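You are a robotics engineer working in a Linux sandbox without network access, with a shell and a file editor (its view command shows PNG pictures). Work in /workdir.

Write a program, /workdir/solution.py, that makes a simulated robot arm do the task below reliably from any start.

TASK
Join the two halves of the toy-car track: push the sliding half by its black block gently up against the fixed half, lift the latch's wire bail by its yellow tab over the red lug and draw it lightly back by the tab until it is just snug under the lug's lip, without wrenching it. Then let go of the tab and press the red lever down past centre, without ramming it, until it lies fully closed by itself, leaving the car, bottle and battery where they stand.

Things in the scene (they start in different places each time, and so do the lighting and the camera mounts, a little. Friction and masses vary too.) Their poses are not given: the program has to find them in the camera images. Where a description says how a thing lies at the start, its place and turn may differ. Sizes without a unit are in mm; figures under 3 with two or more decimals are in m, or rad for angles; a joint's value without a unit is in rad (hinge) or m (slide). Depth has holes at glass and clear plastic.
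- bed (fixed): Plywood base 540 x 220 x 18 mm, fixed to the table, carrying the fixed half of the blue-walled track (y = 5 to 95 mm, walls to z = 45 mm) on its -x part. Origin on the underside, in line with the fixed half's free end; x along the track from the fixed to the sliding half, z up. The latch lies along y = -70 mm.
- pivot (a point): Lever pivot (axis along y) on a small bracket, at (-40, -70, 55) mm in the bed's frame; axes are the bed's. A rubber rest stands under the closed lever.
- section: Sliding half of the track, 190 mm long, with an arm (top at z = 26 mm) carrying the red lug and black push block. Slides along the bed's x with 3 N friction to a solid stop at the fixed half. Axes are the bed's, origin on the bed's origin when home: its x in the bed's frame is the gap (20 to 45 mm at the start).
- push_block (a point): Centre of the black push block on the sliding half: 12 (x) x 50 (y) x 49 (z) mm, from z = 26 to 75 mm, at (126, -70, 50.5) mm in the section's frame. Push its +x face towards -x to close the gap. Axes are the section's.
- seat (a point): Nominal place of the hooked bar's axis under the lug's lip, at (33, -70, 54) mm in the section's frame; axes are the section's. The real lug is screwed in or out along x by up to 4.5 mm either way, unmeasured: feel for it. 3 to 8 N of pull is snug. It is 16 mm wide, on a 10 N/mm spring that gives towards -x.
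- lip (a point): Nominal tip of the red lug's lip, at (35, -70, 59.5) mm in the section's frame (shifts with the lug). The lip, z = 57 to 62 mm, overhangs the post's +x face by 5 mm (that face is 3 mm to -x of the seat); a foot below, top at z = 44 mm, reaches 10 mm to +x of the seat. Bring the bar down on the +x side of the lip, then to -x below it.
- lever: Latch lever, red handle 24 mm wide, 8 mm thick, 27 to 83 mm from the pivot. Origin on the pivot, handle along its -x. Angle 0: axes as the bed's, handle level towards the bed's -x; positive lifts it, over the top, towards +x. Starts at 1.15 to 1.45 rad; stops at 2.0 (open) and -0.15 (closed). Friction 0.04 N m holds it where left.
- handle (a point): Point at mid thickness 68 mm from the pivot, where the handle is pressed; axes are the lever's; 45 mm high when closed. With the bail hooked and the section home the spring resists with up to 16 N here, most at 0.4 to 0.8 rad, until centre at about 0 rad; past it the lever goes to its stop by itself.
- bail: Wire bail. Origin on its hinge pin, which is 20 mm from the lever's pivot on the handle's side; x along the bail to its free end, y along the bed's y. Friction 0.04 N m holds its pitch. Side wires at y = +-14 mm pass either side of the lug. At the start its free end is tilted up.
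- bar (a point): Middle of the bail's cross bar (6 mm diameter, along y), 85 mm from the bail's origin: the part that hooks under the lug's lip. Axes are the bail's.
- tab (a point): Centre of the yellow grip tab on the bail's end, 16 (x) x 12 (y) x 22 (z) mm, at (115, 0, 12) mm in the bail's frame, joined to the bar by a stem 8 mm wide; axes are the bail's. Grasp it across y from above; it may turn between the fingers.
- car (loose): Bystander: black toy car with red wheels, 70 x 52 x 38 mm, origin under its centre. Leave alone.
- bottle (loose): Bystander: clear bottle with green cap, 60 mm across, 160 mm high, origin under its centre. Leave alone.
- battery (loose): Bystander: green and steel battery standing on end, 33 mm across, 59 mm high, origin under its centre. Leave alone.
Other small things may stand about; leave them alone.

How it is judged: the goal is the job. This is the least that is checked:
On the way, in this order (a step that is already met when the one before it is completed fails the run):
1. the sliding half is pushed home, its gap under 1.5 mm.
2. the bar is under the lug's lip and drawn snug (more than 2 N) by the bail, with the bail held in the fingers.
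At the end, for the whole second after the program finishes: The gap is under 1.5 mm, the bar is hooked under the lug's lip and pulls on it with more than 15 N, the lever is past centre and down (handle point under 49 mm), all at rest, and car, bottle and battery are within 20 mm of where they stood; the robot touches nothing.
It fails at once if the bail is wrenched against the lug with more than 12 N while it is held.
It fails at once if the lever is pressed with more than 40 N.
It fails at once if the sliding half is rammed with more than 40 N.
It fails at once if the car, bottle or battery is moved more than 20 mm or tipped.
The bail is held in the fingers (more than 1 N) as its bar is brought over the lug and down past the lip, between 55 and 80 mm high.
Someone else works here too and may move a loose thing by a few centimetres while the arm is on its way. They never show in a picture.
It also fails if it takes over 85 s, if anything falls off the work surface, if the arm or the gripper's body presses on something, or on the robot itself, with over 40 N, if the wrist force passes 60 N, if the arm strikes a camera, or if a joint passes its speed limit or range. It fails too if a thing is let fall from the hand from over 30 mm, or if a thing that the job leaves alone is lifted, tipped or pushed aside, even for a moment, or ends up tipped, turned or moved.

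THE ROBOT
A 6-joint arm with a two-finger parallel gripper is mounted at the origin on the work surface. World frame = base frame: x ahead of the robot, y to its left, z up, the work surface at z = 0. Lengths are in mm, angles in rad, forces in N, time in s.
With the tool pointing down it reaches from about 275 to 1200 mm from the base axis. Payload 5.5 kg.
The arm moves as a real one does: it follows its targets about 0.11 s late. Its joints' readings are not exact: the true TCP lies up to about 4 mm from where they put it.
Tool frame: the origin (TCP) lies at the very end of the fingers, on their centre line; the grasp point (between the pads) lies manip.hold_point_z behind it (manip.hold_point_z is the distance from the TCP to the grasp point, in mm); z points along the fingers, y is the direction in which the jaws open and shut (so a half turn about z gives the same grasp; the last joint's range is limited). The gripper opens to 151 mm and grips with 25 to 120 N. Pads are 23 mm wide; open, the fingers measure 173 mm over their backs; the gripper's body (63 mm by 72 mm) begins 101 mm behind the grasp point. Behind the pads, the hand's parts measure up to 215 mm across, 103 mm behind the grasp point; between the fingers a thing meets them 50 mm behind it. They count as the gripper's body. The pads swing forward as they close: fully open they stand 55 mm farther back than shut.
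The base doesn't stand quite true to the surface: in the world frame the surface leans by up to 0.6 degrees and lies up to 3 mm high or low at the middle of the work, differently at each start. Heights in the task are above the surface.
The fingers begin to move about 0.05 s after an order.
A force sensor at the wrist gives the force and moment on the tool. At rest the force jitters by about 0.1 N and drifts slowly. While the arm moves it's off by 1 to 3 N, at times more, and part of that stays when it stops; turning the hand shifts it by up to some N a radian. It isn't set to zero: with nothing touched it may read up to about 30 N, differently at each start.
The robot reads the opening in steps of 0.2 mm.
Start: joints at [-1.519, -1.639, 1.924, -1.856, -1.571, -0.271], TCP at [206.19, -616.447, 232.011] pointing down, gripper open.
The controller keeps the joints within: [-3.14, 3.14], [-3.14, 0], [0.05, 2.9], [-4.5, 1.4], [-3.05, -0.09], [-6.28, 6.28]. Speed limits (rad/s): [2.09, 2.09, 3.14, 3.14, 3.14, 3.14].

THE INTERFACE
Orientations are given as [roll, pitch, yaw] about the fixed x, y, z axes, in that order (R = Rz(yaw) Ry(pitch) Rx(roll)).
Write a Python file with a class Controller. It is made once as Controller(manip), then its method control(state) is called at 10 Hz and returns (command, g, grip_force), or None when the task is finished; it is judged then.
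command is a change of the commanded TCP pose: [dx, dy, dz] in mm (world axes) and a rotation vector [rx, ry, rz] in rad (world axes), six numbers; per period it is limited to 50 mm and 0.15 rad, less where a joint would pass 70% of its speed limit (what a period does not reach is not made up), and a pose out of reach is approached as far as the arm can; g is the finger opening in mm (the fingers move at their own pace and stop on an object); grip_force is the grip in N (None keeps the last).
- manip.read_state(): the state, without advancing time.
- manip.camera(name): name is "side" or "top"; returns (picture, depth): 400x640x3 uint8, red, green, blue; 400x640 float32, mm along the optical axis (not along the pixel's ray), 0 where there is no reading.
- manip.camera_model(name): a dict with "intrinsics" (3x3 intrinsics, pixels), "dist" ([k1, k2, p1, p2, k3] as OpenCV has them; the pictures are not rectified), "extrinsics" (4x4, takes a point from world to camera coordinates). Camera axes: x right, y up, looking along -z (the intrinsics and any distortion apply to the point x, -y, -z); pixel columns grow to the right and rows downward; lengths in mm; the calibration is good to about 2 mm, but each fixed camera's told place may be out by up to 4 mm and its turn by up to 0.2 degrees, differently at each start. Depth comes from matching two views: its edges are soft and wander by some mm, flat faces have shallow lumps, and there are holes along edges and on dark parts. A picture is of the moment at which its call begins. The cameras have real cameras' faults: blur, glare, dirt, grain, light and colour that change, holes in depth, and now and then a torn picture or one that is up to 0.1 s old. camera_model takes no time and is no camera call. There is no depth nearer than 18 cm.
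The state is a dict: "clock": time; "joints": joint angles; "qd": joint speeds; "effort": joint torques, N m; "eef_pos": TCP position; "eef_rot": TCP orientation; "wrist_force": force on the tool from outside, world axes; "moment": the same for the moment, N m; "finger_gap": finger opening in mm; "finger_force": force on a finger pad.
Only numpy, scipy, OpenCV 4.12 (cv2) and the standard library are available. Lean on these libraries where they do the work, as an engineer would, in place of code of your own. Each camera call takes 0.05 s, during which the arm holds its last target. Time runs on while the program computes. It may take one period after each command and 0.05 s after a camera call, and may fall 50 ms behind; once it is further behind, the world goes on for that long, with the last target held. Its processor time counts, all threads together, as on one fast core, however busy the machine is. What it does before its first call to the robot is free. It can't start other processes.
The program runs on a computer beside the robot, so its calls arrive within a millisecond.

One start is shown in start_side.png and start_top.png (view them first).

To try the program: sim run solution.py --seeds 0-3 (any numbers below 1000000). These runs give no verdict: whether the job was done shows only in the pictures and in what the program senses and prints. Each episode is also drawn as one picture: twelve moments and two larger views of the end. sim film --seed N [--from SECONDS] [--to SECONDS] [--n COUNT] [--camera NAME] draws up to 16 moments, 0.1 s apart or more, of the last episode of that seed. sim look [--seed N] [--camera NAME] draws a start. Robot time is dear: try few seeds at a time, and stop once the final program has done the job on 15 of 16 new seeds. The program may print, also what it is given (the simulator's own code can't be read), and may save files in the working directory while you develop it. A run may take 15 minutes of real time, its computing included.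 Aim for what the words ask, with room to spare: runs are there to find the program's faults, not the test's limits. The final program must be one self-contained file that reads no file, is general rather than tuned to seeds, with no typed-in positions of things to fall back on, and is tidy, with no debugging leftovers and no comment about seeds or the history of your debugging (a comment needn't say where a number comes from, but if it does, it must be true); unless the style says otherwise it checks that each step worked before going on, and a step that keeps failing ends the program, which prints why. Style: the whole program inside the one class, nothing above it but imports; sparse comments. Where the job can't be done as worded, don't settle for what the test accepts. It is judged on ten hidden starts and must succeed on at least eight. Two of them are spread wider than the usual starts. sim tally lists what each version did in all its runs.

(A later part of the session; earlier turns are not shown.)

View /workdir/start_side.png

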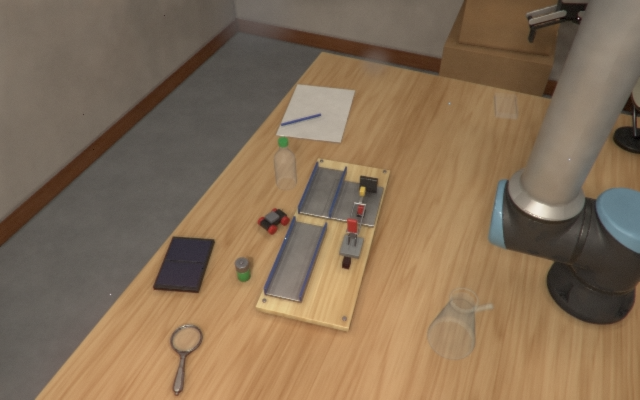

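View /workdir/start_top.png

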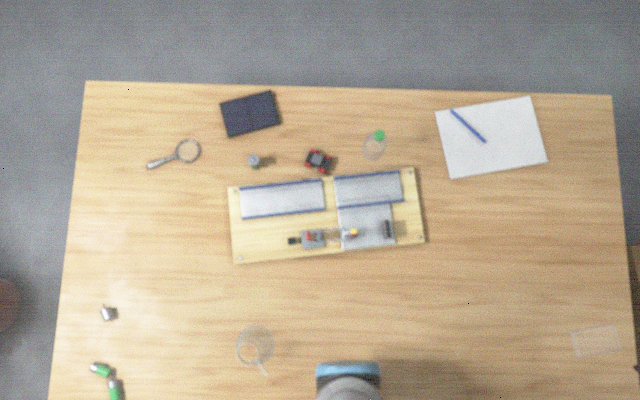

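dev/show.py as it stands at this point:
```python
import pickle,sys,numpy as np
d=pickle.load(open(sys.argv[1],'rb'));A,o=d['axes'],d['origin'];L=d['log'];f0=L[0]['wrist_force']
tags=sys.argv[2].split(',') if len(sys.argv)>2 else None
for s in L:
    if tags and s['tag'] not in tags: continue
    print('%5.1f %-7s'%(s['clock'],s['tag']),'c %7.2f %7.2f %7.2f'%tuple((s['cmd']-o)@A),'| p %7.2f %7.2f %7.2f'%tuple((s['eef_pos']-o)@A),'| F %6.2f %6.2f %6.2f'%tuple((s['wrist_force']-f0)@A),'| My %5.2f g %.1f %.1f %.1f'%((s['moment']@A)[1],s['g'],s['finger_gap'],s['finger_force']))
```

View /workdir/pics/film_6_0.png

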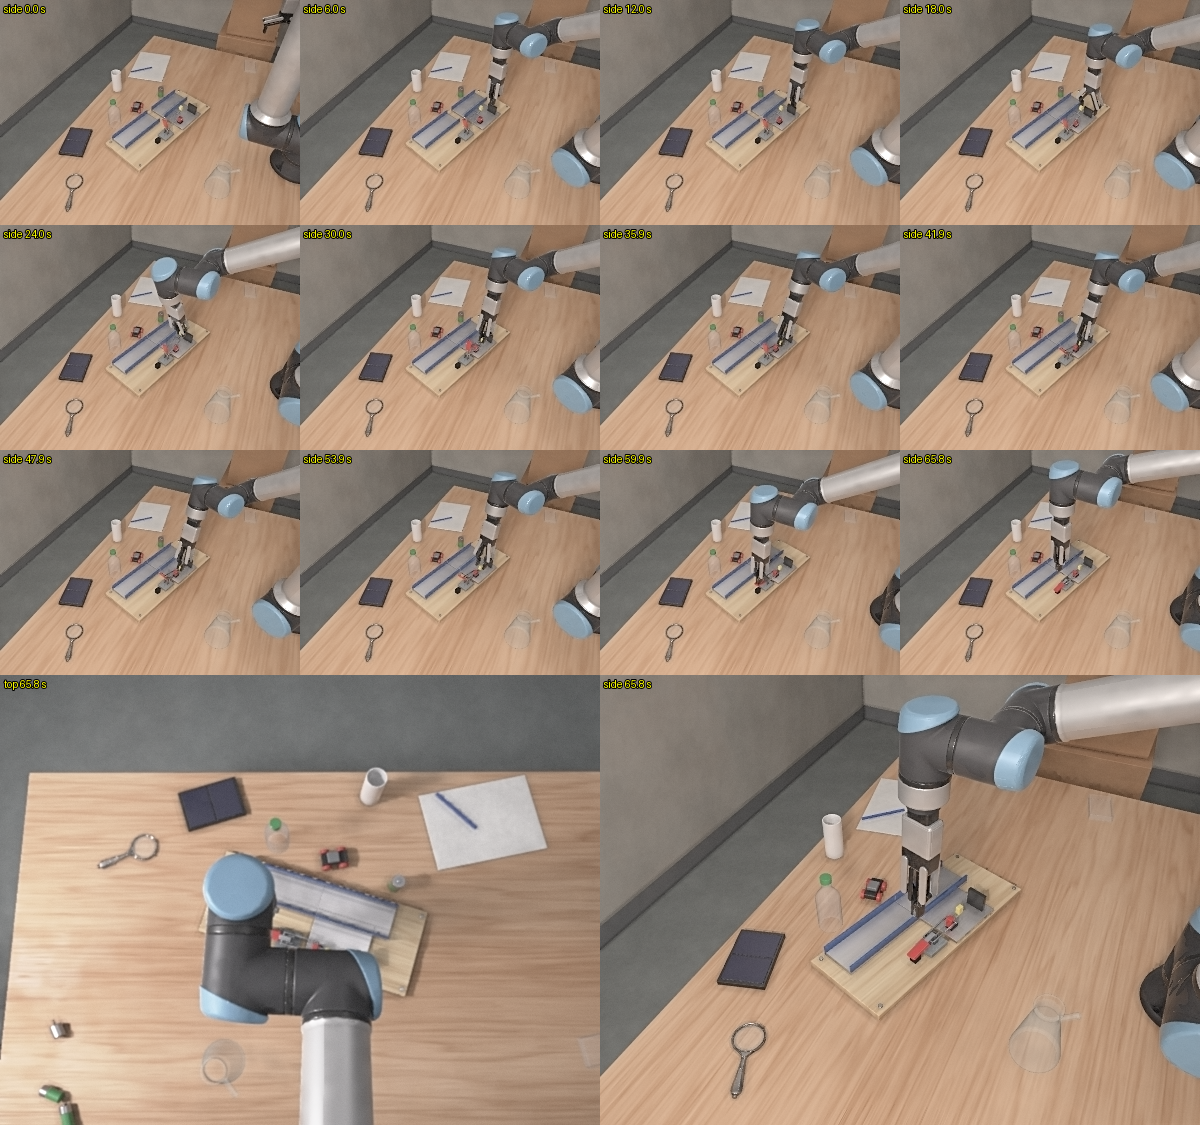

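```bash
cd /workdir; cat > solution.py <<'E'
from itertools import product

import cv2
import numpy as np
from scipy.optimize import least_squares
from scipy.spatial.transform import Rotation


class Controller:
    """Joins and latches the track: sight gives the layout, touch gives the last millimetres.

    Points are in the bed's frame (mm) unless noted. `lever` is the lever's angle and
    `bail` the bail's pitch above level.
    """

    X, Y, Z = np.eye(3)
    LINE = -70.0
    PIVOT = np.array([-40.0, LINE, 55.0])
    CRANK, REACH = 20.0, 85.0
    TAB = np.array([115.0, 0.0, 12.0])
    CLOSED = -0.15
    BLOCK_X, BLOCK_FACE, BLOCK_TOP = 126.0, 132.0, 75.0
    SLOT = 50.5  # bar height midway between the lug's foot and lip
    HALF_PAD = 11.5
    GRIP = 25.0
    PERIOD = 0.1
    TRIES = 3

    def __init__(self, manip):
        self.manip = manip
        self.opening = 151.0
        self.commands = self.job()

    def control(self, state):
        self.state = state
        return next(self.commands, None)

    # ---- The job: each step returns None, or what went wrong ----

    def job(self):
        self.resync()
        self.parking = self.position, self.rotation
        self.parked = True
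        for step in (self.locate, self.feel_height, self.push_home, self.feel_line, self.grasp_tab,
                     self.hook_bail, self.draw_snug, self.let_go, self.close_lever, self.confirm):
            for attempt in range(self.TRIES):
                problem = yield from step(attempt > 0)
                if problem is None:
                    break
                print(f"{step.__name__}: {problem}")
            else:
                print(f"Stopped: {step.__name__} failed {self.TRIES} times.")
                self.opening = max(self.opening, 30.0)
                yield from self.wait(5)
                yield from self.park()
                return
        print("Track joined and latched.")

    def locate(self, again):
        problem = yield from self.look()
        if problem:
            return problem
        if not (10 < self.gap < 60 and 0.9 < self.lever < 1.8 and self.bar_at(self.lever, self.bail)[1] > 68):
            return "the latch does not look open"
        self.axes, self.origin = self.seen_frame
        print(f"Seen: gap {self.gap:.1f} mm, lever {self.lever:.2f} rad, bail {self.bail:.2f} rad")

    def feel_height(self, again):
        if again and (problem := (yield from self.locate(again))):
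            return problem
        self.opening = 0.0
        x = self.BLOCK_X + self.gap
        yield from self.arrive(x)
        yield from self.move([x, self.LINE, self.BLOCK_TOP + 14])
        yield from self.tare()
        top = yield from self.feel(-self.Z, 26, 4, 3, pad=0.8)
        yield from self.recoil(self.Z)
        if top is None:
            return "the push block is not under the fingers"
        self.correct(self.Z, top[2] - self.BLOCK_TOP)

    def push_home(self, again):
        if again:
            if problem := (yield from self.look()):
                return problem
            yield from self.arrive(self.BLOCK_X + self.gap)
        home = self.BLOCK_FACE + self.HALF_PAD
        behind = home + self.gap + 15
        yield from self.move([self.BLOCK_X + self.gap, self.LINE, self.BLOCK_TOP + 8])
        yield from self.move([behind, self.LINE, self.BLOCK_TOP + 8])
        yield from self.move([behind, self.LINE, 52])
        yield from self.tare()
        start = yield from self.feel(-self.X, 30, 10 if self.gap > 10 else 4, 4, pad=0.5)
        if start is None:
            return "the push block was not met"
        stop = yield from self.feel(-self.X, self.gap - 8, 12, 9)
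        if stop is None:
            stop = yield from self.feel(-self.X, 14, 4, 9)
        yield from self.recoil(self.X)
        if stop is None:
            return "the stop was not met"
        travel = start[0] - stop[0]
        if travel < self.gap - 4:
            return f"the sliding half stuck after {travel:.1f} of {self.gap:.1f} mm"
        self.correct(self.X, stop[0] - home)
        print(f"Pushed home by {travel:.1f} mm")
        yield from self.move([home + 6, self.LINE, 52])

    def feel_line(self, again):
        clear = self.BLOCK_TOP + 10
        yield from self.move([self.here()[0], self.LINE, clear])
        self.opening = 76.0
        yield from self.move([self.BLOCK_X, self.LINE, clear])
        yield from self.wait(2)
        yield from self.move([self.BLOCK_X, self.LINE, 48])
        found = yield from self.centre_on(50, 8)
        self.opening = 66.0
        yield from self.wait(3)
        if not found:
            return "the push block is not between the fingers"

    def grasp_tab(self, again):
        if again:
            if problem := (yield from self.look()):
                return problem
            yield from self.arrive(self.BLOCK_X)
        above = self.grasp_point(self.lever, self.bail, 46)
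        yield from self.move([self.BLOCK_X, self.LINE, above[2]])
        self.opening = 30.0
        yield from self.move(above, -self.bail)
        yield from self.move(self.grasp_point(self.lever, self.bail), -self.bail, speed=60)
        self.opening = 17.0
        yield from self.centre_on(12, 4)
        yield from self.wait(2)
        self.opening = 0.0
        self.bar = self.bar_at(self.lever, self.bail)
        self.height = self.SLOT
        yield from self.glide(self.bar, 0.6)
        if not self.holding():
            problem = f"the fingers closed to {self.state['finger_gap']:.1f} mm, not on the tab"
            yield from self.let_go(False)
            return problem

    def hook_bail(self, again):
        """Over the lug, down beyond its lip, back to its post, then up to feel the lip overhead."""
        if again:
            yield from self.glide([46.5, self.bar[1]], 1.5)
        else:
            yield from self.glide([49, 70], 2.5)
        yield from self.glide([46.5, self.height + 3], 1.6)
        if (yield from self.probe([0, -1], 3, 1.5, 1.8)) is not None:
            self.height = self.bar[1] + 3.5
        yield from self.glide([44, self.height], 1.0)
        yield from self.carry(self.bar)
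        self.drag = yield from self.probe([-1, 0], 20, 2.5, 2)
        if not self.holding():
            return "the tab slipped from the fingers"
        if self.drag is None:
            self.height -= 4
            return "the bar did not meet the lug"
        met = self.bar[0]
        yield from self.glide([met + 2.2, self.height], 0.6)
        yield from self.glide(self.bar, 0.3)
        if (yield from self.probe([0, 1], 7, 1.2, 1.5)) is None:
            # Stopped far out, the bar met the foot's end; otherwise the lip's tip.
            self.height += 3.5 if met > 42 else -3.5
            return "the lip is not above the bar"
        print(f"Lug felt with the bar at x {met:.1f}, z {self.bar[1]:.1f} mm")
        yield from self.carry(self.bar - [0, 0.5])
        yield from self.glide(self.bar - [0, 1.0], 0.4)

    def draw_snug(self, again):
        """The pull on the lug is the force along x less the hinges' drag, measured on the way in."""
        if again:
            yield from self.glide(self.bar + [2.5, 0], 0.8)
        for _ in range(60):
            if self.force()[0] - self.drag > 4.0:
                break
            yield from self.carry(self.bar - [1.5 * self.PERIOD, 0])
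        pulls = []
        for _ in range(6):
            yield from self.carry(self.bar)
            pulls.append(self.force()[0] - self.drag)
        pull = np.mean(pulls[2:])
        if not (3 < pull < 8 and self.holding()):
            return f"the pull is {pull:.1f} N"
        print(f"Snug at {pull:.1f} N")

    def let_go(self, again):
        self.lever, self.bail = self.angles_for(self.bar)
        self.opening = 30.0
        yield from self.wait(5)
        if self.state["finger_gap"] < 25:
            return "the fingers did not open"
        yield from self.move(self.grasp_point(self.lever, self.bail, 46), -self.bail, speed=80)

    def close_lever(self, again):
        def fingertip(angle):
            return self.PIVOT + self.pitch(angle) @ [-72, 0, 4] + self.HALF_PAD * self.X

        self.opening = 0.0
        first = self.lever + 0.4
        yield from self.move([self.here()[0], self.LINE, fingertip(first)[2]])
        yield from self.move(fingertip(first))
        yield from self.tare()
        peak = 0.0
        for angle in np.r_[np.arange(first, 0.1, -0.025), np.arange(0.1, -0.055, -0.015)]:
            peak = max(peak, np.linalg.norm(self.force()))
            if peak > 30:
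                yield from self.move(fingertip(angle + 0.15))
                return "the lever resists too much"
            yield from self.send(self.to_world(fingertip(angle)), self.rotation)
        yield from self.wait(3)
        # Past centre the lever has run ahead; a light touch tells where it lies.
        touch = yield from self.feel(-self.Z, 10, 3, 3)
        yield from self.recoil(self.Z)
        if touch is None:
            return "the lever is not under the fingers"
        edge = self.pitch(-self.CLOSED) @ (touch + self.HALF_PAD * self.X - self.PIVOT)
        if edge[2] > 4 + 1.5:
            return f"the lever stands {edge[2] - 4:.1f} mm above closed"
        print(f"Lever closed with at most {peak:.1f} N")

    def confirm(self, again):
        if problem := (yield from self.look()):
            return problem
        bar = self.bar_at(self.lever, self.bail)
        summary = f"gap {self.gap:.1f} mm, lever {self.lever:.2f} rad, bar {bar[1]:.1f} mm high"
        if self.gap > 2.5 or self.lever > -0.08 or bar[1] > 58:
            return f"it does not look latched: {summary}"
        print(f"Seen: {summary}")

    # ---- Latch geometry ----

    @staticmethod
    def pitch(angle):
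        c, s = np.cos(angle), np.sin(angle)
        return np.array([[c, 0, s], [0, 1, 0], [-s, 0, c]])

    def on_bail(self, point, lever, bail):
        return self.PIVOT + self.pitch(lever) @ [-self.CRANK, 0, 0] + self.pitch(-bail) @ point

    def bar_at(self, lever, bail):
        return self.on_bail(self.REACH * self.X, lever, bail)[[0, 2]]

    def grasp_point(self, lever, bail, lift=0.0):
        return self.on_bail(self.TAB + (lift - 13) * self.Z, lever, bail)

    def angles_for(self, bar):
        dx, dz = bar - self.PIVOT[[0, 2]]
        span = np.hypot(dx, dz)
        cosine = (span ** 2 + self.CRANK ** 2 - self.REACH ** 2) / (2 * self.CRANK * span)
        lever = np.pi - np.arctan2(dz, dx) - np.arccos(np.clip(cosine, -1, 1))
        return lever, np.arctan2(dz - self.CRANK * np.sin(lever), dx + self.CRANK * np.cos(lever))

    # ---- Motion and touch ----

    def to_world(self, point):
        return self.origin + self.axes @ point

    def here(self):
        return (self.state["eef_pos"] - self.origin) @ self.axes

    def force(self):
        return (self.state["wrist_force"] - self.zero) @ self.axes

    def hand(self, tilt):
        return self.axes @ self.pitch(tilt) @ np.diag([1.0, -1.0, -1.0])

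    def holding(self):
        return 9 < self.state["finger_gap"] < 14 and self.state["finger_force"] > 10

    def correct(self, axis, error):
        self.origin = self.to_world(axis * error)

    def resync(self):
        self.position = np.array(self.state["eef_pos"], float)
        self.rotation = Rotation.from_euler("xyz", self.state["eef_rot"]).as_matrix()

    def ease(self, seconds):
        return (1 - np.cos(np.linspace(0, np.pi, round(seconds / self.PERIOD) + 1)[1:])) / 2

    def send(self, position, rotation):
        turn = Rotation.from_matrix(rotation @ self.rotation.T).as_rotvec()
        command = np.r_[position - self.position, turn]
        self.position, self.rotation = position, rotation
        yield command, self.opening, self.GRIP

    def wait(self, periods):
        for _ in range(periods):
            yield from self.send(self.position, self.rotation)

    def travel(self, position, rotation, speed):
        start, facing = self.position, self.rotation
        turn = Rotation.from_matrix(rotation @ facing.T).as_rotvec()
        for s in self.ease(0.4 + max(np.linalg.norm(position - start) / speed, np.linalg.norm(turn) / 0.6)):
            yield from self.send(start + s * (position - start), Rotation.from_rotvec(s * turn).as_matrix() @ facing)

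    def move(self, point, tilt=0.0, speed=150):
        yield from self.travel(self.to_world(point), self.hand(tilt), speed)

    def arrive(self, x):
        """Come in over the latch's line at the parking height, above everything on the table."""
        self.parked = False
        yield from self.move([x, self.LINE, self.parking[0][2]], speed=220)
        yield from self.wait(4)
        self.resync()

    def park(self):
        if not self.parked:
            yield from self.travel(np.r_[self.position[:2], self.parking[0][2]], self.rotation, 150)
            yield from self.travel(*self.parking, 220)
            yield from self.wait(4)
            self.resync()
            self.parked = True

    def tare(self):
        readings = []
        for _ in range(6):
            yield from self.wait(1)
            readings.append(self.state["wrist_force"])
        self.zero = np.mean(readings[3:], axis=0)

    def feel(self, direction, distance, speed, limit, pad=np.inf):
        """Advance until resisted, at the wrist or on the pads; return where, or None."""
        for _ in range(int(distance / speed / self.PERIOD)):
            yield from self.send(self.position + self.axes @ direction * speed * self.PERIOD, self.rotation)
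            if -self.force() @ direction > limit or self.state["finger_force"] > pad:
                return self.here()

    def recoil(self, direction):
        yield from self.send(self.to_world(self.here() + direction), self.rotation)

    def centre_on(self, width, speed):
        """Close slowly; the pad that touches first tells how far off centre the hand is."""
        yield from self.tare()
        while self.opening > width - 1:
            self.opening -= speed * self.PERIOD
            yield from self.wait(1)
            side = self.force()[1]
            if abs(side) > 2:
                error = np.sign(side) * max(self.state["finger_gap"] - width, 0) / 2
                self.correct(self.Y, error)
                yield from self.send(self.position + self.axes @ self.Y * error, self.rotation)
                return True
        yield from self.wait(1)
        return self.state["finger_force"] > 1

    def carry(self, bar):
        """Put the held bail's bar at (x, z), turning the hand with it and yielding sideways."""
        self.bar = np.array(bar, float)
        lever, bail = self.angles_for(self.bar)
        self.correct(self.Y, 0.012 * self.force()[1])
        yield from self.send(self.to_world(self.grasp_point(lever, bail)), self.hand(-bail))

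    def glide(self, bar, seconds):
        start = self.bar
        for s in self.ease(seconds):
            yield from self.carry(start + s * (bar - start))

    def probe(self, direction, distance, speed, rise):
        """Carry the bar until the resistance jumps; return the resistance before the jump, or None."""
        direction = np.array(direction, float)
        history = [-self.force()[[0, 2]] @ direction]
        for _ in range(int(distance / speed / self.PERIOD)):
            yield from self.carry(self.bar + direction * speed * self.PERIOD)
            resistance, free = -self.force()[[0, 2]] @ direction, np.median(history[-12:])
            if resistance - free > rise:
                return free
            history.append(resistance)

    # ---- Sight ----

    def look(self):
        """Fit a box model of the assembly to both cameras."""
        yield from self.park()
        views = [self.view(name) for name in ("top", "side")]
        yield from self.wait(1)
        if any(view is None for view in views):
            return "a camera does not see the table"
        pose, mismatch = self.find_bed(views[0])
        if mismatch > 6:
            return "the bed is not in sight"
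        poses, latch = self.refine(views, pose, self.guess_latch(views, pose))
        apart = abs(poses[0] - poses[1])
        if apart[:2].max() > 20 or apart[2] > 0.03:
            return "the cameras disagree about the bed"
        self.seen_frame = self.bed_frame(np.mean([view["plane"] for view in views], axis=0), *poses.mean(0))
        self.gap, self.lever, self.bail, _ = latch

    def view(self, name, frames=7):
        model = self.manip.camera_model(name)
        pictures, depths = map(np.array, zip(*(self.manip.camera(name) for _ in range(frames))))
        K = np.asarray(model["intrinsics"], float)
        E = np.diag([1.0, -1.0, -1.0]) @ np.asarray(model["extrinsics"])[:3]
        picture = np.sort(pictures, axis=0)[1:-1].mean(0, dtype=np.float32)
        valid = (depths > 0).sum(0)
        depth = np.where(valid > frames / 2, depths.sum(0) / np.maximum(valid, 1), np.nan).astype(np.float32)
        maps = cv2.initUndistortRectifyMap(K, np.asarray(model["dist"], float), None, K, depth.shape[::-1], cv2.CV_32FC1)
        picture = cv2.remap(picture, *maps, cv2.INTER_LINEAR)
        depth = cv2.remap(depth, *maps, cv2.INTER_NEAREST)

        v, u = np.indices(depth.shape)
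        rays = np.dstack([u, v, np.ones_like(u)]) @ np.linalg.inv(K).T
        cloud = (rays * depth[..., None] - E[:, 3]) @ E[:, :3]
        table = cloud[::5, ::5].reshape(-1, 3)
        table = table[(abs(table[:, 2]) < 16) & (table[:, 0] > 200) & (np.hypot(table[:, 0], table[:, 1]) < 1050)]
        if len(table) < 300:
            return None
        A = np.c_[table[:, :2], np.ones(len(table))]
        plane = least_squares(lambda p: A @ p - table[:, 2], [0, 0, np.median(table[:, 2])], jac=lambda p: A,
                              loss="cauchy", f_scale=2, x_scale="jac").x
        height = np.nan_to_num(cloud[..., 2] - cloud[..., :2] @ plane[:2] - plane[2]).astype(np.float32)

        # Red-green, green-blue and a little brightness: shadows hardly show in these.
        total = picture.sum(2, keepdims=True) + 30
        tint = 128 + np.dstack([300 * (picture[..., :2] - picture[..., 1:]) / total, 30 * np.log(total / 350)])
        return dict(projection=K @ E, plane=plane, middle=table[:, :2].mean(0), height=height, tint=tint)

    @staticmethod
    def bed_frame(plane, x, y, yaw):
        up = np.array([-plane[0], -plane[1], 1.0])
        along = np.array([np.cos(yaw), np.sin(yaw), plane[:2] @ [np.cos(yaw), np.sin(yaw)]])
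        axes = np.column_stack([along, np.cross(up, along), up])
        return axes / np.linalg.norm(axes, axis=0), np.array([x, y, plane @ [x, y, 1]])

    def project(self, view, pose, points):
        axes, origin = self.bed_frame(view["plane"], *pose)
        q = (np.asarray(points) @ axes.T + origin) @ view["projection"][:, :3].T + view["projection"][:, 3]
        return q[..., :2] / q[..., 2:]

    @staticmethod
    def corners(bounds):
        return np.array(list(product(bounds[:2], bounds[2:4], bounds[4:])), float)

    def boxes(self, gap, lever, bail, lug):
        """Corners of each part, in drawing order. Sizes the task omits were read off pictures."""
        level = np.eye(3)
        parts = [
            (level, 0, [(-270, 270, -110, 110, 0, 18)]),
            (level, gap * self.X, [(0, 150, -110, 5, 18, 26), (0, 190, 5, 95, 18, 26),
                                   (0, 190, 5, 11, 26, 45), (0, 190, 89, 95, 26, 45)]),
            (level, 0, [(-235, 0, 5, 95, 18, 26), (-235, 0, 5, 11, 26, 45), (-235, 0, 89, 95, 26, 45),
                        (-75, -13, -95, -45, 18, 28), (-110, -92, -79, -61, 18, 40)]),
            (level, gap * self.X, [(120, 132, -95, -45, 26, 75), (18, 42, -80, -60, 26, 34)]),
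            (level, (gap + lug) * self.X, [(20, 43, -78, -62, 36, 44), (20, 33, -78, -62, 44, 62)]),
            (self.pitch(-bail), self.on_bail(np.zeros(3), lever, bail),
             [(0, 85, -16, -12, -2, 2), (0, 85, 12, 16, -2, 2), (82, 88, -16, 16, -3, 3),
              (88, 110, -4, 4, -2, 3), (107, 123, -6, 6, 1, 23)]),
            (self.pitch(lever), self.PIVOT, [(-83, -27, -12, 12, -4, 4)]),
        ]
        return np.array([self.corners(bounds) @ axes.T + at for axes, at, group in parts for bounds in group])

    def find_bed(self, view):
        """Match the assembly's relief to the heights seen from above; return (x, y, yaw) and the rms error."""
        half, ceiling = np.array([288, 128]), 35
        relief = np.zeros(2 * half[::-1], np.float32)
        for box in self.boxes(32, 1.3, 0.35, 0):
            (x0, y0), (x1, y1) = (np.array([box.min(0), box.max(0)])[:, :2] + half).astype(int)
            relief[y0:y1, x0:x1] = min(box[:, 2].max(), ceiling)
        relief = cv2.GaussianBlur(relief, (0, 0), 4)
        height = np.clip(view["height"], 0, ceiling)
        centre, yaw = view["middle"], 0.0
        for cell, reach, turns in ((8, 800, np.arange(-180, 180, 4)), (2, 330, np.arange(-4, 4.1, 0.5))):
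            template = cv2.resize(relief, None, fx=1 / cell, fy=1 / cell, interpolation=cv2.INTER_AREA)
            matches = []
            for turn in yaw + np.radians(turns):
                axes, origin = self.bed_frame(view["plane"], *centre, turn)
                grid = np.column_stack([axes[:, :2] * cell, origin + axes @ [-reach, -reach, 22]])
                above = cv2.warpPerspective(height, view["projection"] @ np.vstack([grid, [0, 0, 1]]),
                                            (2 * reach // cell,) * 2, flags=cv2.INTER_LINEAR | cv2.WARP_INVERSE_MAP)
                cost, _, at, _ = cv2.minMaxLoc(cv2.matchTemplate(above, template, cv2.TM_SQDIFF))
                matches.append((cost, turn, (grid @ np.r_[at + half / cell - 0.5, 1])[:2]))
            cost, yaw, centre = min(matches, key=lambda match: match[0])
        return np.r_[centre, yaw], np.sqrt(cost / template.size)

    def guess_latch(self, views, pose):
        """Coarse search for the gap by height, the lever by red and the bail by yellow."""
        def best(values, points, measure):
            points = [points(value) for value in values]
            score = sum(cv2.remap(cv2.GaussianBlur(measure(view), (0, 0), 1.5),
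                                  self.project(view, pose, points).astype(np.float32), None, cv2.INTER_LINEAR).mean(1)
                        for view in views)
            return values[score.argmax()]

        gap = best(np.arange(0.0, 70), lambda g: [[self.BLOCK_X + g, self.LINE + y, 70] for y in (-15, 0, 15)],
                   lambda view: view["height"])
        lever = best(np.arange(self.CLOSED, 2, 0.03),
                     lambda a: [self.PIVOT + self.pitch(a) @ [-r, 0, 0] for r in (45, 60, 75)],
                     lambda view: view["tint"][..., 0] - view["tint"][..., 1])
        bail = best(np.arange(-0.4, 1.3, 0.02), lambda b: [self.on_bail(self.TAB, lever, b)],
                    lambda view: (view["tint"][..., 1] - 128) * (view["height"] > 35))
        return np.array([gap, lever, bail, 0.0])

    def refine(self, views, pose, latch):
        """Robust Gauss-Newton fit of the bed's pose in each camera and of the latch state they share."""
        x = np.r_[pose, pose, latch]
        unit = np.array([1, 1, 0.005] * 2 + [1, 0.02, 0.01, 1])
        for blur in (2.5, 2.5, 1.8, 1.4, 1.2, 1.2):
            H, g = np.eye(10), np.zeros(10)
            for i, view in enumerate(views):
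                own = np.r_[3 * i:3 * i + 3, 6:10]
                curvature, slope = self.linearise(view, x[own], np.diag(unit[own]), blur)
                H[np.ix_(own, own)] += curvature
                g[own] += slope
            x += unit * np.clip(1.3 * np.linalg.solve(H, g), -2 * blur, 2 * blur)
        return x[:6].reshape(2, 3), x[6:]

    def linearise(self, view, params, steps, blur):
        """Normal equations of picture minus model, each part's colour being free."""
        uv = self.project(view, params[:3], self.corners((-280, 280, -120, 120, 0, 100)))
        corner, end = np.clip([uv.min(0), uv.max(0)], 0, view["height"].shape[::-1]).astype(int)
        size = end - corner

        def labels(p):
            fine = np.zeros(4 * size[::-1], np.uint8)
            for index, box in enumerate(self.project(view, p[:3], self.boxes(*p[3:])), 1):
                points = np.int32(np.round(16 * (4 * (box - corner) + 1.5)))
                cv2.fillConvexPoly(fine, cv2.convexHull(points), index, shift=4)
            return fine

        def shrink(fine):
            return cv2.GaussianBlur(np.float32(cv2.resize(fine, size, interpolation=cv2.INTER_AREA)), (0, 0), blur)

        def drawn(p):
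            return shrink(cv2.LUT(cv2.cvtColor(labels(p), cv2.COLOR_GRAY2RGB), palette)).reshape(-1, 3)

        seen = view["tint"][corner[1]:end[1], corner[0]:end[0]]
        seen = cv2.GaussianBlur(seen, (0, 0), np.sqrt(blur ** 2 - 1)).reshape(-1, 3) - 128
        fine = labels(params)
        cover = np.stack([shrink(cv2.inRange(fine, i, i)).ravel() / 255 for i in range(fine.max() + 1)], 1)
        weight = np.ones((len(cover), 1), np.float32)
        for _ in range(2):
            weighted = (cover * weight).T
            fit = np.float32(np.linalg.inv(weighted @ cover + 0.01 * np.eye(len(weighted)))) @ weighted
            colours = fit @ seen
            error = seen - cover @ colours
            weight = 1 / (1 + (error ** 2).sum(1, keepdims=True) / 20 ** 2)
        palette = np.zeros((256, 1, 3), np.uint8)
        palette[:len(colours), 0] = np.clip(colours + 128, 0, 255)
        J = np.hstack([drawn(params + step) - drawn(params - step) for step in steps]) / 2
        J = (J - cover @ (fit @ J)).reshape(len(cover), len(steps), 3).transpose(1, 0, 2)
        weighted = (J * weight).reshape(len(steps), -1)
        return weighted @ J.reshape(len(steps), -1).T, weighted @ error.ravel()
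E
cat > dev/wrap.py <<'E'


Base = Controller
import pickle, inspect
class Spy:
    def __init__(s, m): s.m = m; s.frames = []
    def camera_model(s, n): return s.m.camera_model(n)
    def camera(s, n):
        f = s.m.camera(n); s.frames.append((n, f)); return f
class Controller(Base):
    def __init__(self, manip):
        super().__init__(Spy(manip)); self.log = []; self.key = None
    def correct(self, axis, error):
        if abs(error) > 0.2: print('  correct', axis, round(error, 2))
        super().correct(axis, error)
    def find_bed(self, v):
        r = super().find_bed(v); print('  bed', np.round(r[0], 3), round(r[1], 2)); return r
    def refine(self, v, p, l):
        r = super().refine(v, p, l); print('  guess', np.round(l, 2), 'fit', np.round(r[1], 3), 'apart', np.round(r[0][0] - r[0][1], 3)); return r
    def control(self, state):
        c = super().control(state)
        if self.key is None: self.key = '%04d' % (abs(int(self.manip.camera_model('top')['extrinsics'][0, 3] * 100)) % 10000)
        g = self.commands.gi_yieldfrom; tag = g.__name__ if g else 'end'
        self.log.append(dict(state, tag=tag, cmd=self.position.copy(), g=self.opening, bar=getattr(self, 'bar', None)))
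        if c is None:
            print('  log', self.key)
            pickle.dump(dict(log=self.log, axes=self.axes, origin=self.origin), open('/workdir/data/l%s.pkl' % self.key, 'wb'))
            pickle.dump(dict(frames=self.manip.frames, m={n: self.manip.camera_model(n) for n in ('top', 'side')}), open('/workdir/data/f%s.pkl' % self.key, 'wb'))
        return c
E
cat > dev/tv2.py <<'E'
import pickle,numpy as np,sys,time,glob
np.set_printoptions(suppress=True,linewidth=200,precision=3)
sys.path.insert(0,'.')
from solution import Controller
class M:
    def __init__(s,d): s.d=d;s.i={'top':0,'side':0}
    def camera_model(s,n): return s.d[n+'_m']
    def camera(s,n): s.i[n]+=1; return s.d[n][s.i[n]-1]
for k in range(4):
    c=Controller(M(pickle.load(open(f'data/g{k}.pkl','rb'))));t=time.process_time()
    V=[c.view(n) for n in('top','side')];p,m=c.find_bed(V[0]);g=c.guess_latch(V,p);P,l=c.refine(V,p,g)
    print(p,m,g,P.ravel(),l,time.process_time()-t)
E
OMP_NUM_THREADS=1 python3 dev/tv2.py
```

```text
[490.026  88.72   -1.518] 3.1452222487413932 [32.    1.17  0.38  0.  ] [492.611  89.041  -1.518 492.838  89.041  -1.521] [35.551  1.202  0.424  0.331] 1.21558513
[619.486 -35.999  -1.833] 3.9305716350632407 [31.    1.14  0.48  0.  ] [623.063 -35.428  -1.833 625.96  -34.322  -1.83 ] [37.627  1.198  0.429 -2.241] 1.2802175
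[618.268  32.172  -1.885] 3.743590465126196 [33.    1.35  0.4   0.  ] [621.293  32.356  -1.881 615.969  26.785  -1.879] [34.751  1.27   0.372 -3.017] 1.3178863090000004
[676.788 173.694  -1.283] 3.8517850098420956 [26.    1.41  0.28  0.  ] [678.783 172.814  -1.285 681.157 164.932  -1.284] [24.619  1.352  0.271 -2.363] 1.1307798600000005
```

```bash
cd /workdir; cat solution.py dev/wrap.py > dev/logged.py; sim run dev/logged.py --seeds 1-3
```

```text
seed 1: ran (73.46 s, 1.36 s of it while the program computed)
  peaks (forces smoothed over 0.04 s; joint_speed as a share of its limit): {'wrist_N': 12.28, 'joint_speed': 0.35}
  printed:
      bed [677.117 173.565  -1.283] 3.82
      guess [26.    1.38  0.28  0.  ] fit [24.578  1.352  0.272 -2.382] apart [-2.431e+00  7.897e+00 -2.000e-03]
    Seen: gap 24.6 mm, lever 1.35 rad, bail 0.27 rad
      correct [0. 0. 1.] -0.25
      correct [1. 0. 0.] 6.95
    Pushed home by 24.9 mm
      correct [0. 1. 0.] -0.21
    Lug felt with the bar at x 29.0, z 56.1 mm
    Snug at 4.6 N
    Lever closed with at most 4.9 N
      bed [676.593 174.613  -1.292] 4.48
      guess [0.   0.12 0.06 0.  ] fit [-1.217 -0.201  0.076 -1.135] apart [-1.951e+00  6.825e+00 -1.000e-03]
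    Seen: gap -1.2 mm, lever -0.20 rad, bar 57.5 mm high
    Track joined and latched.
      log 9412
seed 2: ran (69.56 s, 1.56 s of it while the program computed)
  peaks (forces smoothed over 0.04 s; joint_speed as a share of its limit): {'wrist_N': 14.3, 'joint_speed': 0.33}
  printed:
      bed [620.056 -35.709  -1.833] 3.8
      guess [32.    1.14  0.46  0.  ] fit [37.518  1.195  0.427 -2.234] apart [-2.924 -0.808 -0.004]
    Seen: gap 37.5 mm, lever 1.19 rad, bail 0.43 rad
      correct [0. 0. 1.] 1.7
      correct [1. 0. 0.] 6.07
    Pushed home by 36.7 mm
      correct [0. 1. 0.] -7.38
      correct [0. 1. 0.] 0.33
    Lug felt with the bar at x 30.2, z 55.3 mm
    Snug at 4.4 N
    Lever closed with at most 5.8 N
      bed [621.225 -31.878  -1.833] 4.48
      guess [0.   0.   0.06 0.  ] fit [-0.081 -0.206  0.037 -4.405] apart [-2.88  -1.551 -0.003]
    Seen: gap -0.1 mm, lever -0.21 rad, bar 54.1 mm high
    Track joined and latched.
      log 5747
seed 3: ran (73.26 s, 1.56 s of it while the program computed)
  peaks (forces smoothed over 0.04 s; joint_speed as a share of its limit): {'wrist_N': 14.74, 'joint_speed': 0.42}
  printed:
      bed [491.483  87.645  -1.518] 3.27
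      guess [31.    1.17  0.42  0.  ] fit [35.592  1.202  0.428  0.292] apart [-0.197 -0.133  0.002]
    Seen: gap 35.6 mm, lever 1.20 rad, bail 0.43 rad
      correct [0. 0. 1.] -3.91
      correct [1. 0. 0.] 0.35
    Pushed home by 36.3 mm
      correct [0. 1. 0.] -1.05
    Lug felt with the bar at x 31.8, z 55.3 mm
    Snug at 4.2 N
    Lever closed with at most 8.4 N
      bed [489.69   91.201  -1.518] 4.09
      guess [ 0.   -0.12 -0.06  0.  ] fit [-0.337 -0.253  0.027 -4.24 ] apart [-0.267 -0.194  0.002]
    Seen: gap -0.3 mm, lever -0.25 rad, bar 52.3 mm high
    Track joined and latched.
      log 8152
seed 1 drawn, picture: /workdir/pics/film_9_1.png
seed 2 drawn, picture: /workdir/pics/film_9_2.png
seed 3 drawn, picture: /workdir/pics/film_9_3.png
3 run
```

```bash
cd /workdir; cat > dev/tl.py <<'E'
import pickle,sys,itertools,numpy as np
for f in sys.argv[1:]:
    d=pickle.load(open(f'data/l{f}.pkl','rb'));L=d['log'];out=[]
    for k,g in itertools.groupby(L,lambda s:s['tag']):
        g=list(g);F=np.array([s['wrist_force']-L[0]['wrist_force'] for s in g]);out.append('%s %.1f(%.0fN)'%(k,g[-1]['clock']-g[0]['clock']+.1,np.linalg.norm(F,axis=1).max()))
    print(f,' '.join(out))
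E
python3 dev/tl.py 9412 5747 8152; python3 dev/show.py data/l9412.pkl hook_bail,draw_snug | cut -c1-100 | awk 'NR%2==0 || NR>190'
```

View /workdir/pics/film_9_1.png

```text
9412 locate 0.1(0N) feel_height 10.7(6N) push_home 7.2(12N) feel_line 6.2(5N) grasp_tab 6.2(2N) hook_bail 19.3(8N) draw_snug 2.4(9N) let_go 1.5(9N) close_lever 9.6(5N) confirm 6.8(3N) end 0.1(0N)
5747 locate 0.1(0N) feel_height 9.2(7N) push_home 8.2(15N) feel_line 4.3(4N) grasp_tab 6.1(2N) hook_bail 18.1(8N) draw_snug 2.3(10N) let_go 1.5(9N) close_lever 10.1(7N) confirm 6.1(5N) end 0.1(0N)
8152 locate 0.1(0N) feel_height 10.8(9N) push_home 8.9(14N) feel_line 5.9(5N) grasp_tab 6.3(3N) hook_bail 17.5(8N) draw_snug 2.2(9N) let_go 1.5(8N) close_lever 10.1(9N) confirm 6.3(3N) end 0.1(0N)
 31.3 hook_bail c   66.90  -69.63  103.92 | p   66.68  -69.57  104.56 | F  -0.36   0.38   1.10 | My 
 31.5 hook_bail c   67.53  -69.62  102.19 | p   66.86  -69.58  103.91 | F  -1.05   0.54   1.03 | My 
 31.7 hook_bail c   68.53  -69.62   99.43 | p   67.51  -69.56  102.27 | F  -1.09   0.37   0.44 | My 
 31.9 hook_bail c   69.82  -69.62   95.81 | p   68.48  -69.63   99.50 | F  -1.15  -0.12   1.06 | My 
 32.1 hook_bail c   71.28  -69.63   91.56 | p   69.74  -69.67   95.90 | F  -0.99  -0.26   0.26 | My 
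 32.3 hook_bail c   72.82  -69.64   86.96 | p   71.20  -69.67   91.67 | F  -0.68  -0.28   0.79 | My 
 32.5 hook_bail c   74.33  -69.64   82.30 | p   72.63  -69.69   87.06 | F  -2.02  -0.02   0.08 | My 
 32.7 hook_bail c   75.72  -69.64   77.88 | p   73.93  -69.79   82.29 | F  -3.93   0.33  -0.69 | My 
 32.9 hook_bail c   76.92  -69.63   73.99 | p   75.22  -69.78   77.87 | F  -4.45   0.31  -0.03 | My 
 33.1 hook_bail c   77.87  -69.64   70.85 | p   76.41  -69.81   73.94 | F  -4.04  -0.08  -0.73 | My 
 33.3 hook_bail c   78.52  -69.64   68.66 | p   77.40  -69.83   70.78 | F  -3.81   0.36  -0.51 | My 
 33.5 hook_bail c   78.86  -69.64   67.53 | p   78.04  -69.79   68.59 | F  -3.83   0.14  -0.98 | My 
 33.7 hook_bail c   78.87  -69.64   67.17 | p   78.43  -69.82   67.40 | F  -4.04   0.47  -0.63 | My 
 33.9 hook_bail c   78.64  -69.64   65.50 | p   78.48  -69.78   66.96 | F  -3.15  -0.01  -0.27 | My 
 34.1 hook_bail c   78.20  -69.65   62.41 | p   78.47  -69.72   65.45 | F  -0.23  -0.47   0.03 | My 
 34.3 hook_bail c   77.60  -69.68   58.38 | p   78.23  -69.75   62.46 | F   0.89  -1.13   0.39 | My 
 34.5 hook_bail c   76.90  -69.71   54.04 | p   77.74  -69.74   58.52 | F   1.39  -0.49  -0.13 | My 
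 34.7 hook_bail c   76.21  -69.73   50.03 | p   77.01  -69.81   54.19 | F   1.30  -0.89  -0.16 | My 
 34.9 hook_bail c   75.66  -69.75   46.96 | p   76.31  -69.78   50.21 | F   1.24  -0.20  -0.56 | My 
 35.1 hook_bail c   75.36  -69.76   45.31 | p   75.77  -69.84   47.09 | F   0.82  -0.50  -0.67 | My 
 35.3 hook_bail c   75.30  -69.78   44.90 | p   75.48  -69.86   45.38 | F   0.69  -0.41  -0.51 | My 
 35.5 hook_bail c   75.27  -69.79   44.50 | p   75.39  -69.81   44.91 | F   0.70  -0.29  -0.34 | My 
 35.7 hook_bail c   75.24  -69.80   44.10 | p   75.33  -69.83   44.50 | F   0.58  -0.33  -0.47 | My 
 35.9 hook_bail c   75.21  -69.81   43.70 | p   75.24  -69.90   44.06 | F   0.40  -0.17  -0.37 | My 
 36.1 hook_bail c   75.18  -69.81   43.30 | p   75.25  -69.86   43.70 | F   0.45  -0.04  -0.33 | My 
 36.3 hook_bail c   75.15  -69.82   42.90 | p   75.22  -69.86   43.31 | F   0.32  -0.23  -0.61 | My 
 36.5 hook_bail c   75.12  -69.83   42.50 | p   75.19  -69.84   42.91 | F   0.31  -0.15  -0.64 | My 
 36.7 hook_bail c   75.09  -69.83   42.11 | p   75.13  -69.85   42.51 | F   0.37   0.03  -0.55 | My 
 36.9 hook_bail c   75.06  -69.84   41.71 | p   75.09  -69.84   42.12 | F   0.23   0.07  -0.42 | My 
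 37.1 hook_bail c   75.03  -69.84   41.31 | p   75.02  -69.87   41.71 | F   0.18   0.10  -0.32 | My 
 37.3 hook_bail c   74.95  -69.84   41.11 | p   75.00  -69.89   41.29 | F  -0.18   0.12  -0.46 | My 
 37.5 hook_bail c   74.48  -69.84   41.07 | p   74.98  -69.85   41.11 | F   0.69   0.06  -0.61 | My 
 37.7 hook_bail c   73.73  -69.85   41.02 | p   74.81  -69.83   41.09 | F   4.07  -0.17  -1.38 | My 
 37.9 hook_bail c   72.98  -69.86   40.98 | p   74.22  -69.81   41.08 | F   4.90  -0.59  -1.54 | My 
 38.1 hook_bail c   72.52  -69.87   40.96 | p   73.52  -69.80   41.06 | F   4.60  -0.32  -1.45 | My 
 38.3 hook_bail c   72.46  -69.88   40.95 | p   73.05  -69.82   41.01 | F   4.77   0.31  -1.34 | My 
 38.5 hook_bail c   71.95  -69.88   40.93 | p   72.91  -69.82   41.01 | F   4.96   0.18  -1.37 | My 
 38.7 hook_bail c   71.45  -69.88   40.92 | p   72.48  -69.83   40.99 | F   4.65   0.14  -1.44 | My 
 38.9 hook_bail c   70.94  -69.88   40.91 | p   71.98  -69.82   40.99 | F   5.02   0.01  -1.16 | My 
 39.1 hook_bail c   70.44  -69.89   40.90 | p   71.44  -69.84   40.95 | F   4.72  -0.14  -1.05 | My 
 39.3 hook_bail c   69.94  -69.89   40.90 | p   70.97  -69.80   41.00 | F   4.67  -0.12  -1.32 | My 
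 39.5 hook_bail c   69.44  -69.90   40.90 | p   70.44  -69.83   40.97 | F   4.56  -0.02  -1.38 | My 
 39.7 hook_bail c   68.94  -69.90   40.90 | p   69.97  -69.81   40.97 | F   4.42  -0.13  -0.94 | My 
 39.9 hook_bail c   68.44  -69.91   40.91 | p   69.45  -69.82   40.99 | F   4.44  -0.42  -1.14 | My 
 40.1 hook_bail c   67.95  -69.92   40.93 | p   68.95  -69.81   41.00 | F   4.53  -0.23  -1.15 | My 
 40.3 hook_bail c   67.46  -69.93   40.95 | p   68.47  -69.84   41.00 | F   4.79  -0.03  -1.06 | My 
 40.5 hook_bail c   66.96  -69.94   40.97 | p   67.99  -69.82   41.07 | F   4.39  -0.17  -0.96 | My 
 40.7 hook_bail c   66.47  -69.95   41.00 | p   67.48  -69.83   41.07 | F   4.55  -0.20  -0.81 | My 
 40.9 hook_bail c   65.99  -69.95   41.04 | p   66.99  -69.86   41.09 | F   4.23  -0.01  -0.90 | My 
 41.1 hook_bail c   65.50  -69.95   41.08 | p   66.45  -69.84   41.15 | F   4.36  -0.07  -0.76 | My 
 41.3 hook_bail c   65.02  -69.95   41.13 | p   65.96  -69.86   41.15 | F   4.60   0.25  -0.63 | My 
 41.5 hook_bail c   64.53  -69.96   41.18 | p   65.50  -69.85   41.25 | F   4.49  -0.32  -0.37 | My 
 41.7 hook_bail c   64.05  -69.97   41.24 | p   65.02  -69.84   41.31 | F   4.25  -0.05  -0.64 | My 
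 41.9 hook_bail c   63.57  -69.97   41.30 | p   64.53  -69.84   41.35 | F   4.59   0.17  -0.48 | My 
 42.1 hook_bail c   63.10  -69.98   41.38 | p   64.05  -69.84   41.41 | F   4.28  -0.16  -0.22 | My 
 42.3 hook_bail c   62.62  -69.98   41.46 | p   63.56  -69.85   41.49 | F   4.35   0.22  -0.18 | My 
 42.5 hook_bail c   62.15  -69.98   41.55 | p   63.11  -69.84   41.59 | F   4.44   0.34  -0.50 | My 
 42.7 hook_bail c   61.68  -69.98   41.64 | p   62.61  -69.84   41.68 | F   4.12  -0.16  -0.48 | My 
 42.9 hook_bail c   61.21  -69.99   41.75 | p   62.17  -69.82   41.80 | F   4.37  -0.21  -0.47 | My 
 43.1 hook_bail c   60.75  -70.00   41.87 | p   61.71  -69.84   41.88 | F   4.41  -0.10  -0.32 | My 
 43.3 hook_bail c   60.29  -70.00   42.00 | p   61.20  -69.84   42.00 | F   4.20  -0.20  -0.16 | My 
 43.5 hook_bail c   59.83  -70.00   42.14 | p   60.74  -69.86   42.11 | F   3.98   0.25   0.08 | My 
 43.7 hook_bail c   59.37  -70.01   42.29 | p   60.31  -69.85   42.27 | F   4.16   0.03  -0.02 | My 
 43.9 hook_bail c   58.92  -70.01   42.46 | p   59.88  -69.81   42.48 | F   4.39   0.05   0.20 | My 
 44.1 hook_bail c   58.47  -70.01   42.65 | p   59.40  -69.82   42.62 | F   4.77  -0.01   0.30 | My 
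 44.3 hook_bail c   58.03  -70.02   42.85 | p   59.13  -69.81   42.86 | F   6.22  -0.43   0.37 | My 
 44.5 hook_bail c   58.52  -70.04   42.63 | p   58.89  -69.80   43.07 | F   7.50  -0.45   0.46 | My 
 44.7 hook_bail c   59.51  -70.05   42.24 | p   59.00  -69.79   42.94 | F   2.61  -0.21   1.75 | My 
 44.9 hook_bail c   60.01  -70.04   42.08 | p   59.26  -69.93   42.36 | F  -2.72   1.11   0.39 | My 
 45.1 hook_bail c   60.01  -70.00   42.08 | p   59.49  -70.00   42.05 | F  -4.83   1.76  -0.36 | My 
 45.3 hook_bail c   60.03  -69.97   42.25 | p   59.53  -69.99   42.08 | F  -4.60   1.50  -0.06 | My 
 45.5 hook_bail c   60.06  -69.94   42.59 | p   59.53  -69.97   42.20 | F  -4.77   1.53  -0.15 | My 
 45.7 hook_bail c   60.08  -69.91   42.93 | p   59.62  -69.97   42.52 | F  -3.90   1.16  -0.39 | My 
 45.9 hook_bail c   60.11  -69.89   43.27 | p   59.66  -69.93   42.86 | F  -3.43   0.87  -0.41 | My 
 46.1 hook_bail c   60.14  -69.88   43.62 | p   59.70  -69.92   43.22 | F  -3.19   0.70  -0.67 | My 
 46.3 hook_bail c   60.17  -69.87   43.96 | p   59.77  -69.92   43.56 | F  -2.56   0.48  -0.46 | My 
 46.5 hook_bail c   60.20  -69.86   44.30 | p   59.92  -69.91   43.89 | F  -2.09   0.68  -0.34 | My 
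 46.7 hook_bail c   60.22  -69.85   44.64 | p   59.99  -69.86   44.28 | F  -1.65   0.46  -0.38 | My 
 46.9 hook_bail c   60.25  -69.85   44.98 | p   60.06  -69.84   44.63 | F  -1.26   0.62  -0.43 | My 
 47.1 hook_bail c   60.27  -69.84   45.32 | p   60.12  -69.87   44.95 | F  -1.08   0.51  -0.54 | My 
 47.3 hook_bail c   60.30  -69.84   45.66 | p   60.23  -69.84   45.32 | F  -0.62   0.27  -0.42 | My 
 47.5 hook_bail c   60.33  -69.83   46.00 | p   60.23  -69.87   45.63 | F  -0.40   0.26  -0.33 | My 
 47.7 hook_bail c   60.35  -69.83   46.34 | p   60.25  -69.85   45.98 | F  -0.26   0.25  -0.38 | My 
 47.9 hook_bail c   60.37  -69.83   46.68 | p   60.28  -69.83   46.31 | F  -0.63   0.51  -0.22 | My 
 48.1 hook_bail c   60.40  -69.82   47.02 | p   60.35  -69.80   46.68 | F  -0.20   0.47  -0.30 | My 
 48.3 hook_bail c   60.42  -69.81   47.36 | p   60.32  -69.87   46.95 | F  -0.13   0.35  -0.22 | My 
 48.5 hook_bail c   60.44  -69.81   47.70 | p   60.36  -69.81   47.36 | F  -0.21   0.43  -0.15 | My 
 48.7 hook_bail c   60.47  -69.80   48.04 | p   60.43  -69.81   47.71 | F  -0.16   0.20  -0.44 | My 
 48.9 hook_bail c   60.49  -69.80   48.37 | p   60.43  -69.80   48.05 | F  -0.14   0.37  -0.38 | My 
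 49.1 hook_bail c   60.51  -69.79   48.71 | p   60.43  -69.80   48.37 | F  -0.12   0.32  -0.07 | My 
 49.3 hook_bail c   60.53  -69.79   49.05 | p   60.47  -69.78   48.71 | F  -0.22   0.20  -0.17 | My 
 49.5 hook_bail c   60.55  -69.79   49.39 | p   60.48  -69.85   49.01 | F  -0.07   0.42  -0.32 | My 
 49.7 hook_bail c   60.58  -69.79   49.73 | p   60.51  -69.80   49.37 | F  -0.01   0.10  -0.23 | My 
 49.9 hook_bail c   60.60  -69.79   50.07 | p   60.51  -69.81   49.70 | F   0.19  -0.02  -0.30 | My 
 50.1 hook_bail c   60.54  -69.77   49.16 | p   60.58  -69.86   49.78 | F   0.38   1.01  -1.82 | My 
 50.2 hook_bail c   60.51  -69.77   48.66 | p   60.49  -69.78   49.51 | F  -0.45  -0.20   0.42 | My 
 50.3 hook_bail c   60.48  -69.78   48.16 | p   60.41  -69.82   49.11 | F  -1.08  -0.15   0.52 | My 
 50.4 hook_bail c   60.46  -69.78   47.95 | p   60.37  -69.79   48.70 | F  -1.16  -0.23   0.64 | My 
 50.5 draw_snug c   60.32  -69.78   48.00 | p   60.36  -69.80   48.27 | F  -1.25   0.06   0.55 | My 
 50.6 draw_snug c   60.18  -69.79   48.05 | p   60.30  -69.81   47.99 | F  -0.90   0.04   0.73 | My 
 50.7 draw_snug c   60.05  -69.79   48.10 | p   60.27  -69.78   47.99 | F   0.08   0.18   0.06 | My 
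 50.8 draw_snug c   59.91  -69.79   48.15 | p   60.24  -69.79   48.05 | F   1.45   0.02   0.40 | My 
 50.9 draw_snug c   59.77  -69.79   48.21 | p   60.24  -69.77   48.12 | F   2.34  -0.23   0.55 | My 
 51.0 draw_snug c   59.63  -69.80   48.26 | p   60.22  -69.75   48.22 | F   3.30  -0.45   0.90 | My 
 51.1 draw_snug c   59.49  -69.81   48.32 | p   60.18  -69.72   48.33 | F   3.52  -0.60   0.88 | My 
 51.2 draw_snug c   59.36  -69.82   48.38 | p   60.01  -69.72   48.36 | F   3.59  -0.58   0.94 | My 
 51.3 draw_snug c   59.22  -69.83   48.44 | p   59.90  -69.70   48.49 | F   3.23  -0.62   0.45 | My 
 51.4 draw_snug c   59.08  -69.84   48.50 | p   59.78  -69.71   48.51 | F   3.83  -0.66   0.80 | My 
 51.5 draw_snug c   58.94  -69.85   48.56 | p   59.69  -69.73   48.56 | F   4.40  -0.59   0.75 | My 
 51.6 draw_snug c   58.81  -69.86   48.63 | p   59.63  -69.71   48.69 | F   5.24  -0.81   0.95 | My 
 51.7 draw_snug c   58.67  -69.87   48.70 | p   59.57  -69.68   48.79 | F   5.73  -0.82   1.08 | My 
 51.8 draw_snug c   58.54  -69.88   48.76 | p   59.49  -69.68   48.88 | F   5.79  -0.28   1.08 | My 
 51.9 draw_snug c   58.40  -69.89   48.84 | p   59.39  -69.70   48.92 | F   6.60  -0.51   1.06 | My 
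 52.0 draw_snug c   58.26  -69.90   48.91 | p   59.30  -69.70   49.02 | F   7.05  -1.03   1.02 | My 
 52.1 draw_snug c   58.13  -69.92   48.99 | p   59.23  -69.72   49.08 | F   7.81  -1.03   0.87 | My 
 52.2 draw_snug c   57.99  -69.93   49.06 | p   59.20  -69.66   49.23 | F   8.27  -1.42   1.71 | My 
 52.3 draw_snug c   57.99  -69.95   49.06 | p   59.06  -69.68   49.30 | F   8.75  -0.85   0.75 | My 
 52.4 draw_snug c   57.99  -69.96   49.06 | p   59.01  -69.62   49.44 | F   9.07  -0.85   1.37 | My 
 52.5 draw_snug c   57.99  -69.97   49.06 | p   58.94  -69.71   49.37 | F   9.28  -1.00   1.42 | My 
 52.6 draw_snug c   57.99  -69.98   49.06 | p   58.96  -69.68   49.38 | F   9.08  -0.73   1.34 | My 
 52.7 draw_snug c   57.99  -69.99   49.06 | p   58.93  -69.68   49.41 | F   8.85  -0.61   1.66 | My 
 52.8 draw_snug c   57.99  -70.00   49.06 | p   58.93  -69.69   49.40 | F   8.79  -0.28   1.24 | My
```

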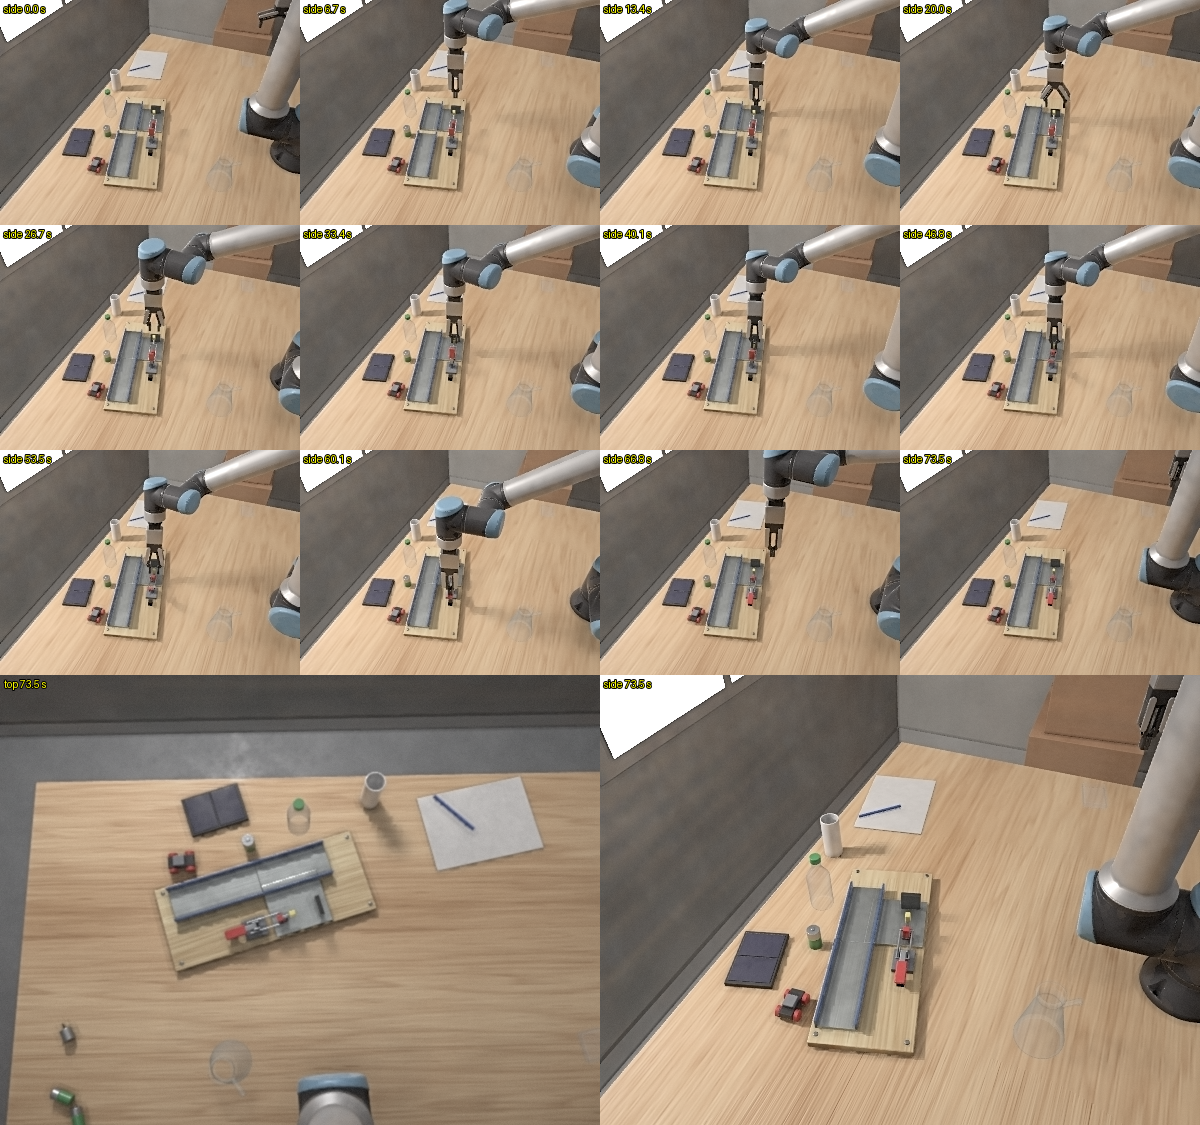

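```bash
cd /workdir; for s in $(seq 100 119); do sim look --seed $s --camera top; done | tail -3; ls pics | head -40
```

```text
picture: /workdir/pics/look_18.png
picture: /workdir/pics/look_19.png
picture: /workdir/pics/look_20.png
a.png
film_4_0.png
film_4_1.png
film_4_2.png
film_4_3.png
film_5_0.png
film_6_0.png
film_9_1.png
film_9_2.png
film_9_3.png
look_1.png
look_10.png
look_11.png
look_12.png
look_13.png
look_14.png
look_15.png
look_16.png
look_17.png
look_18.png
look_19.png
look_2.png
look_20.png
look_3.png
look_4.png
look_5.png
look_6.png
look_7.png
look_8.png
look_9.png
```

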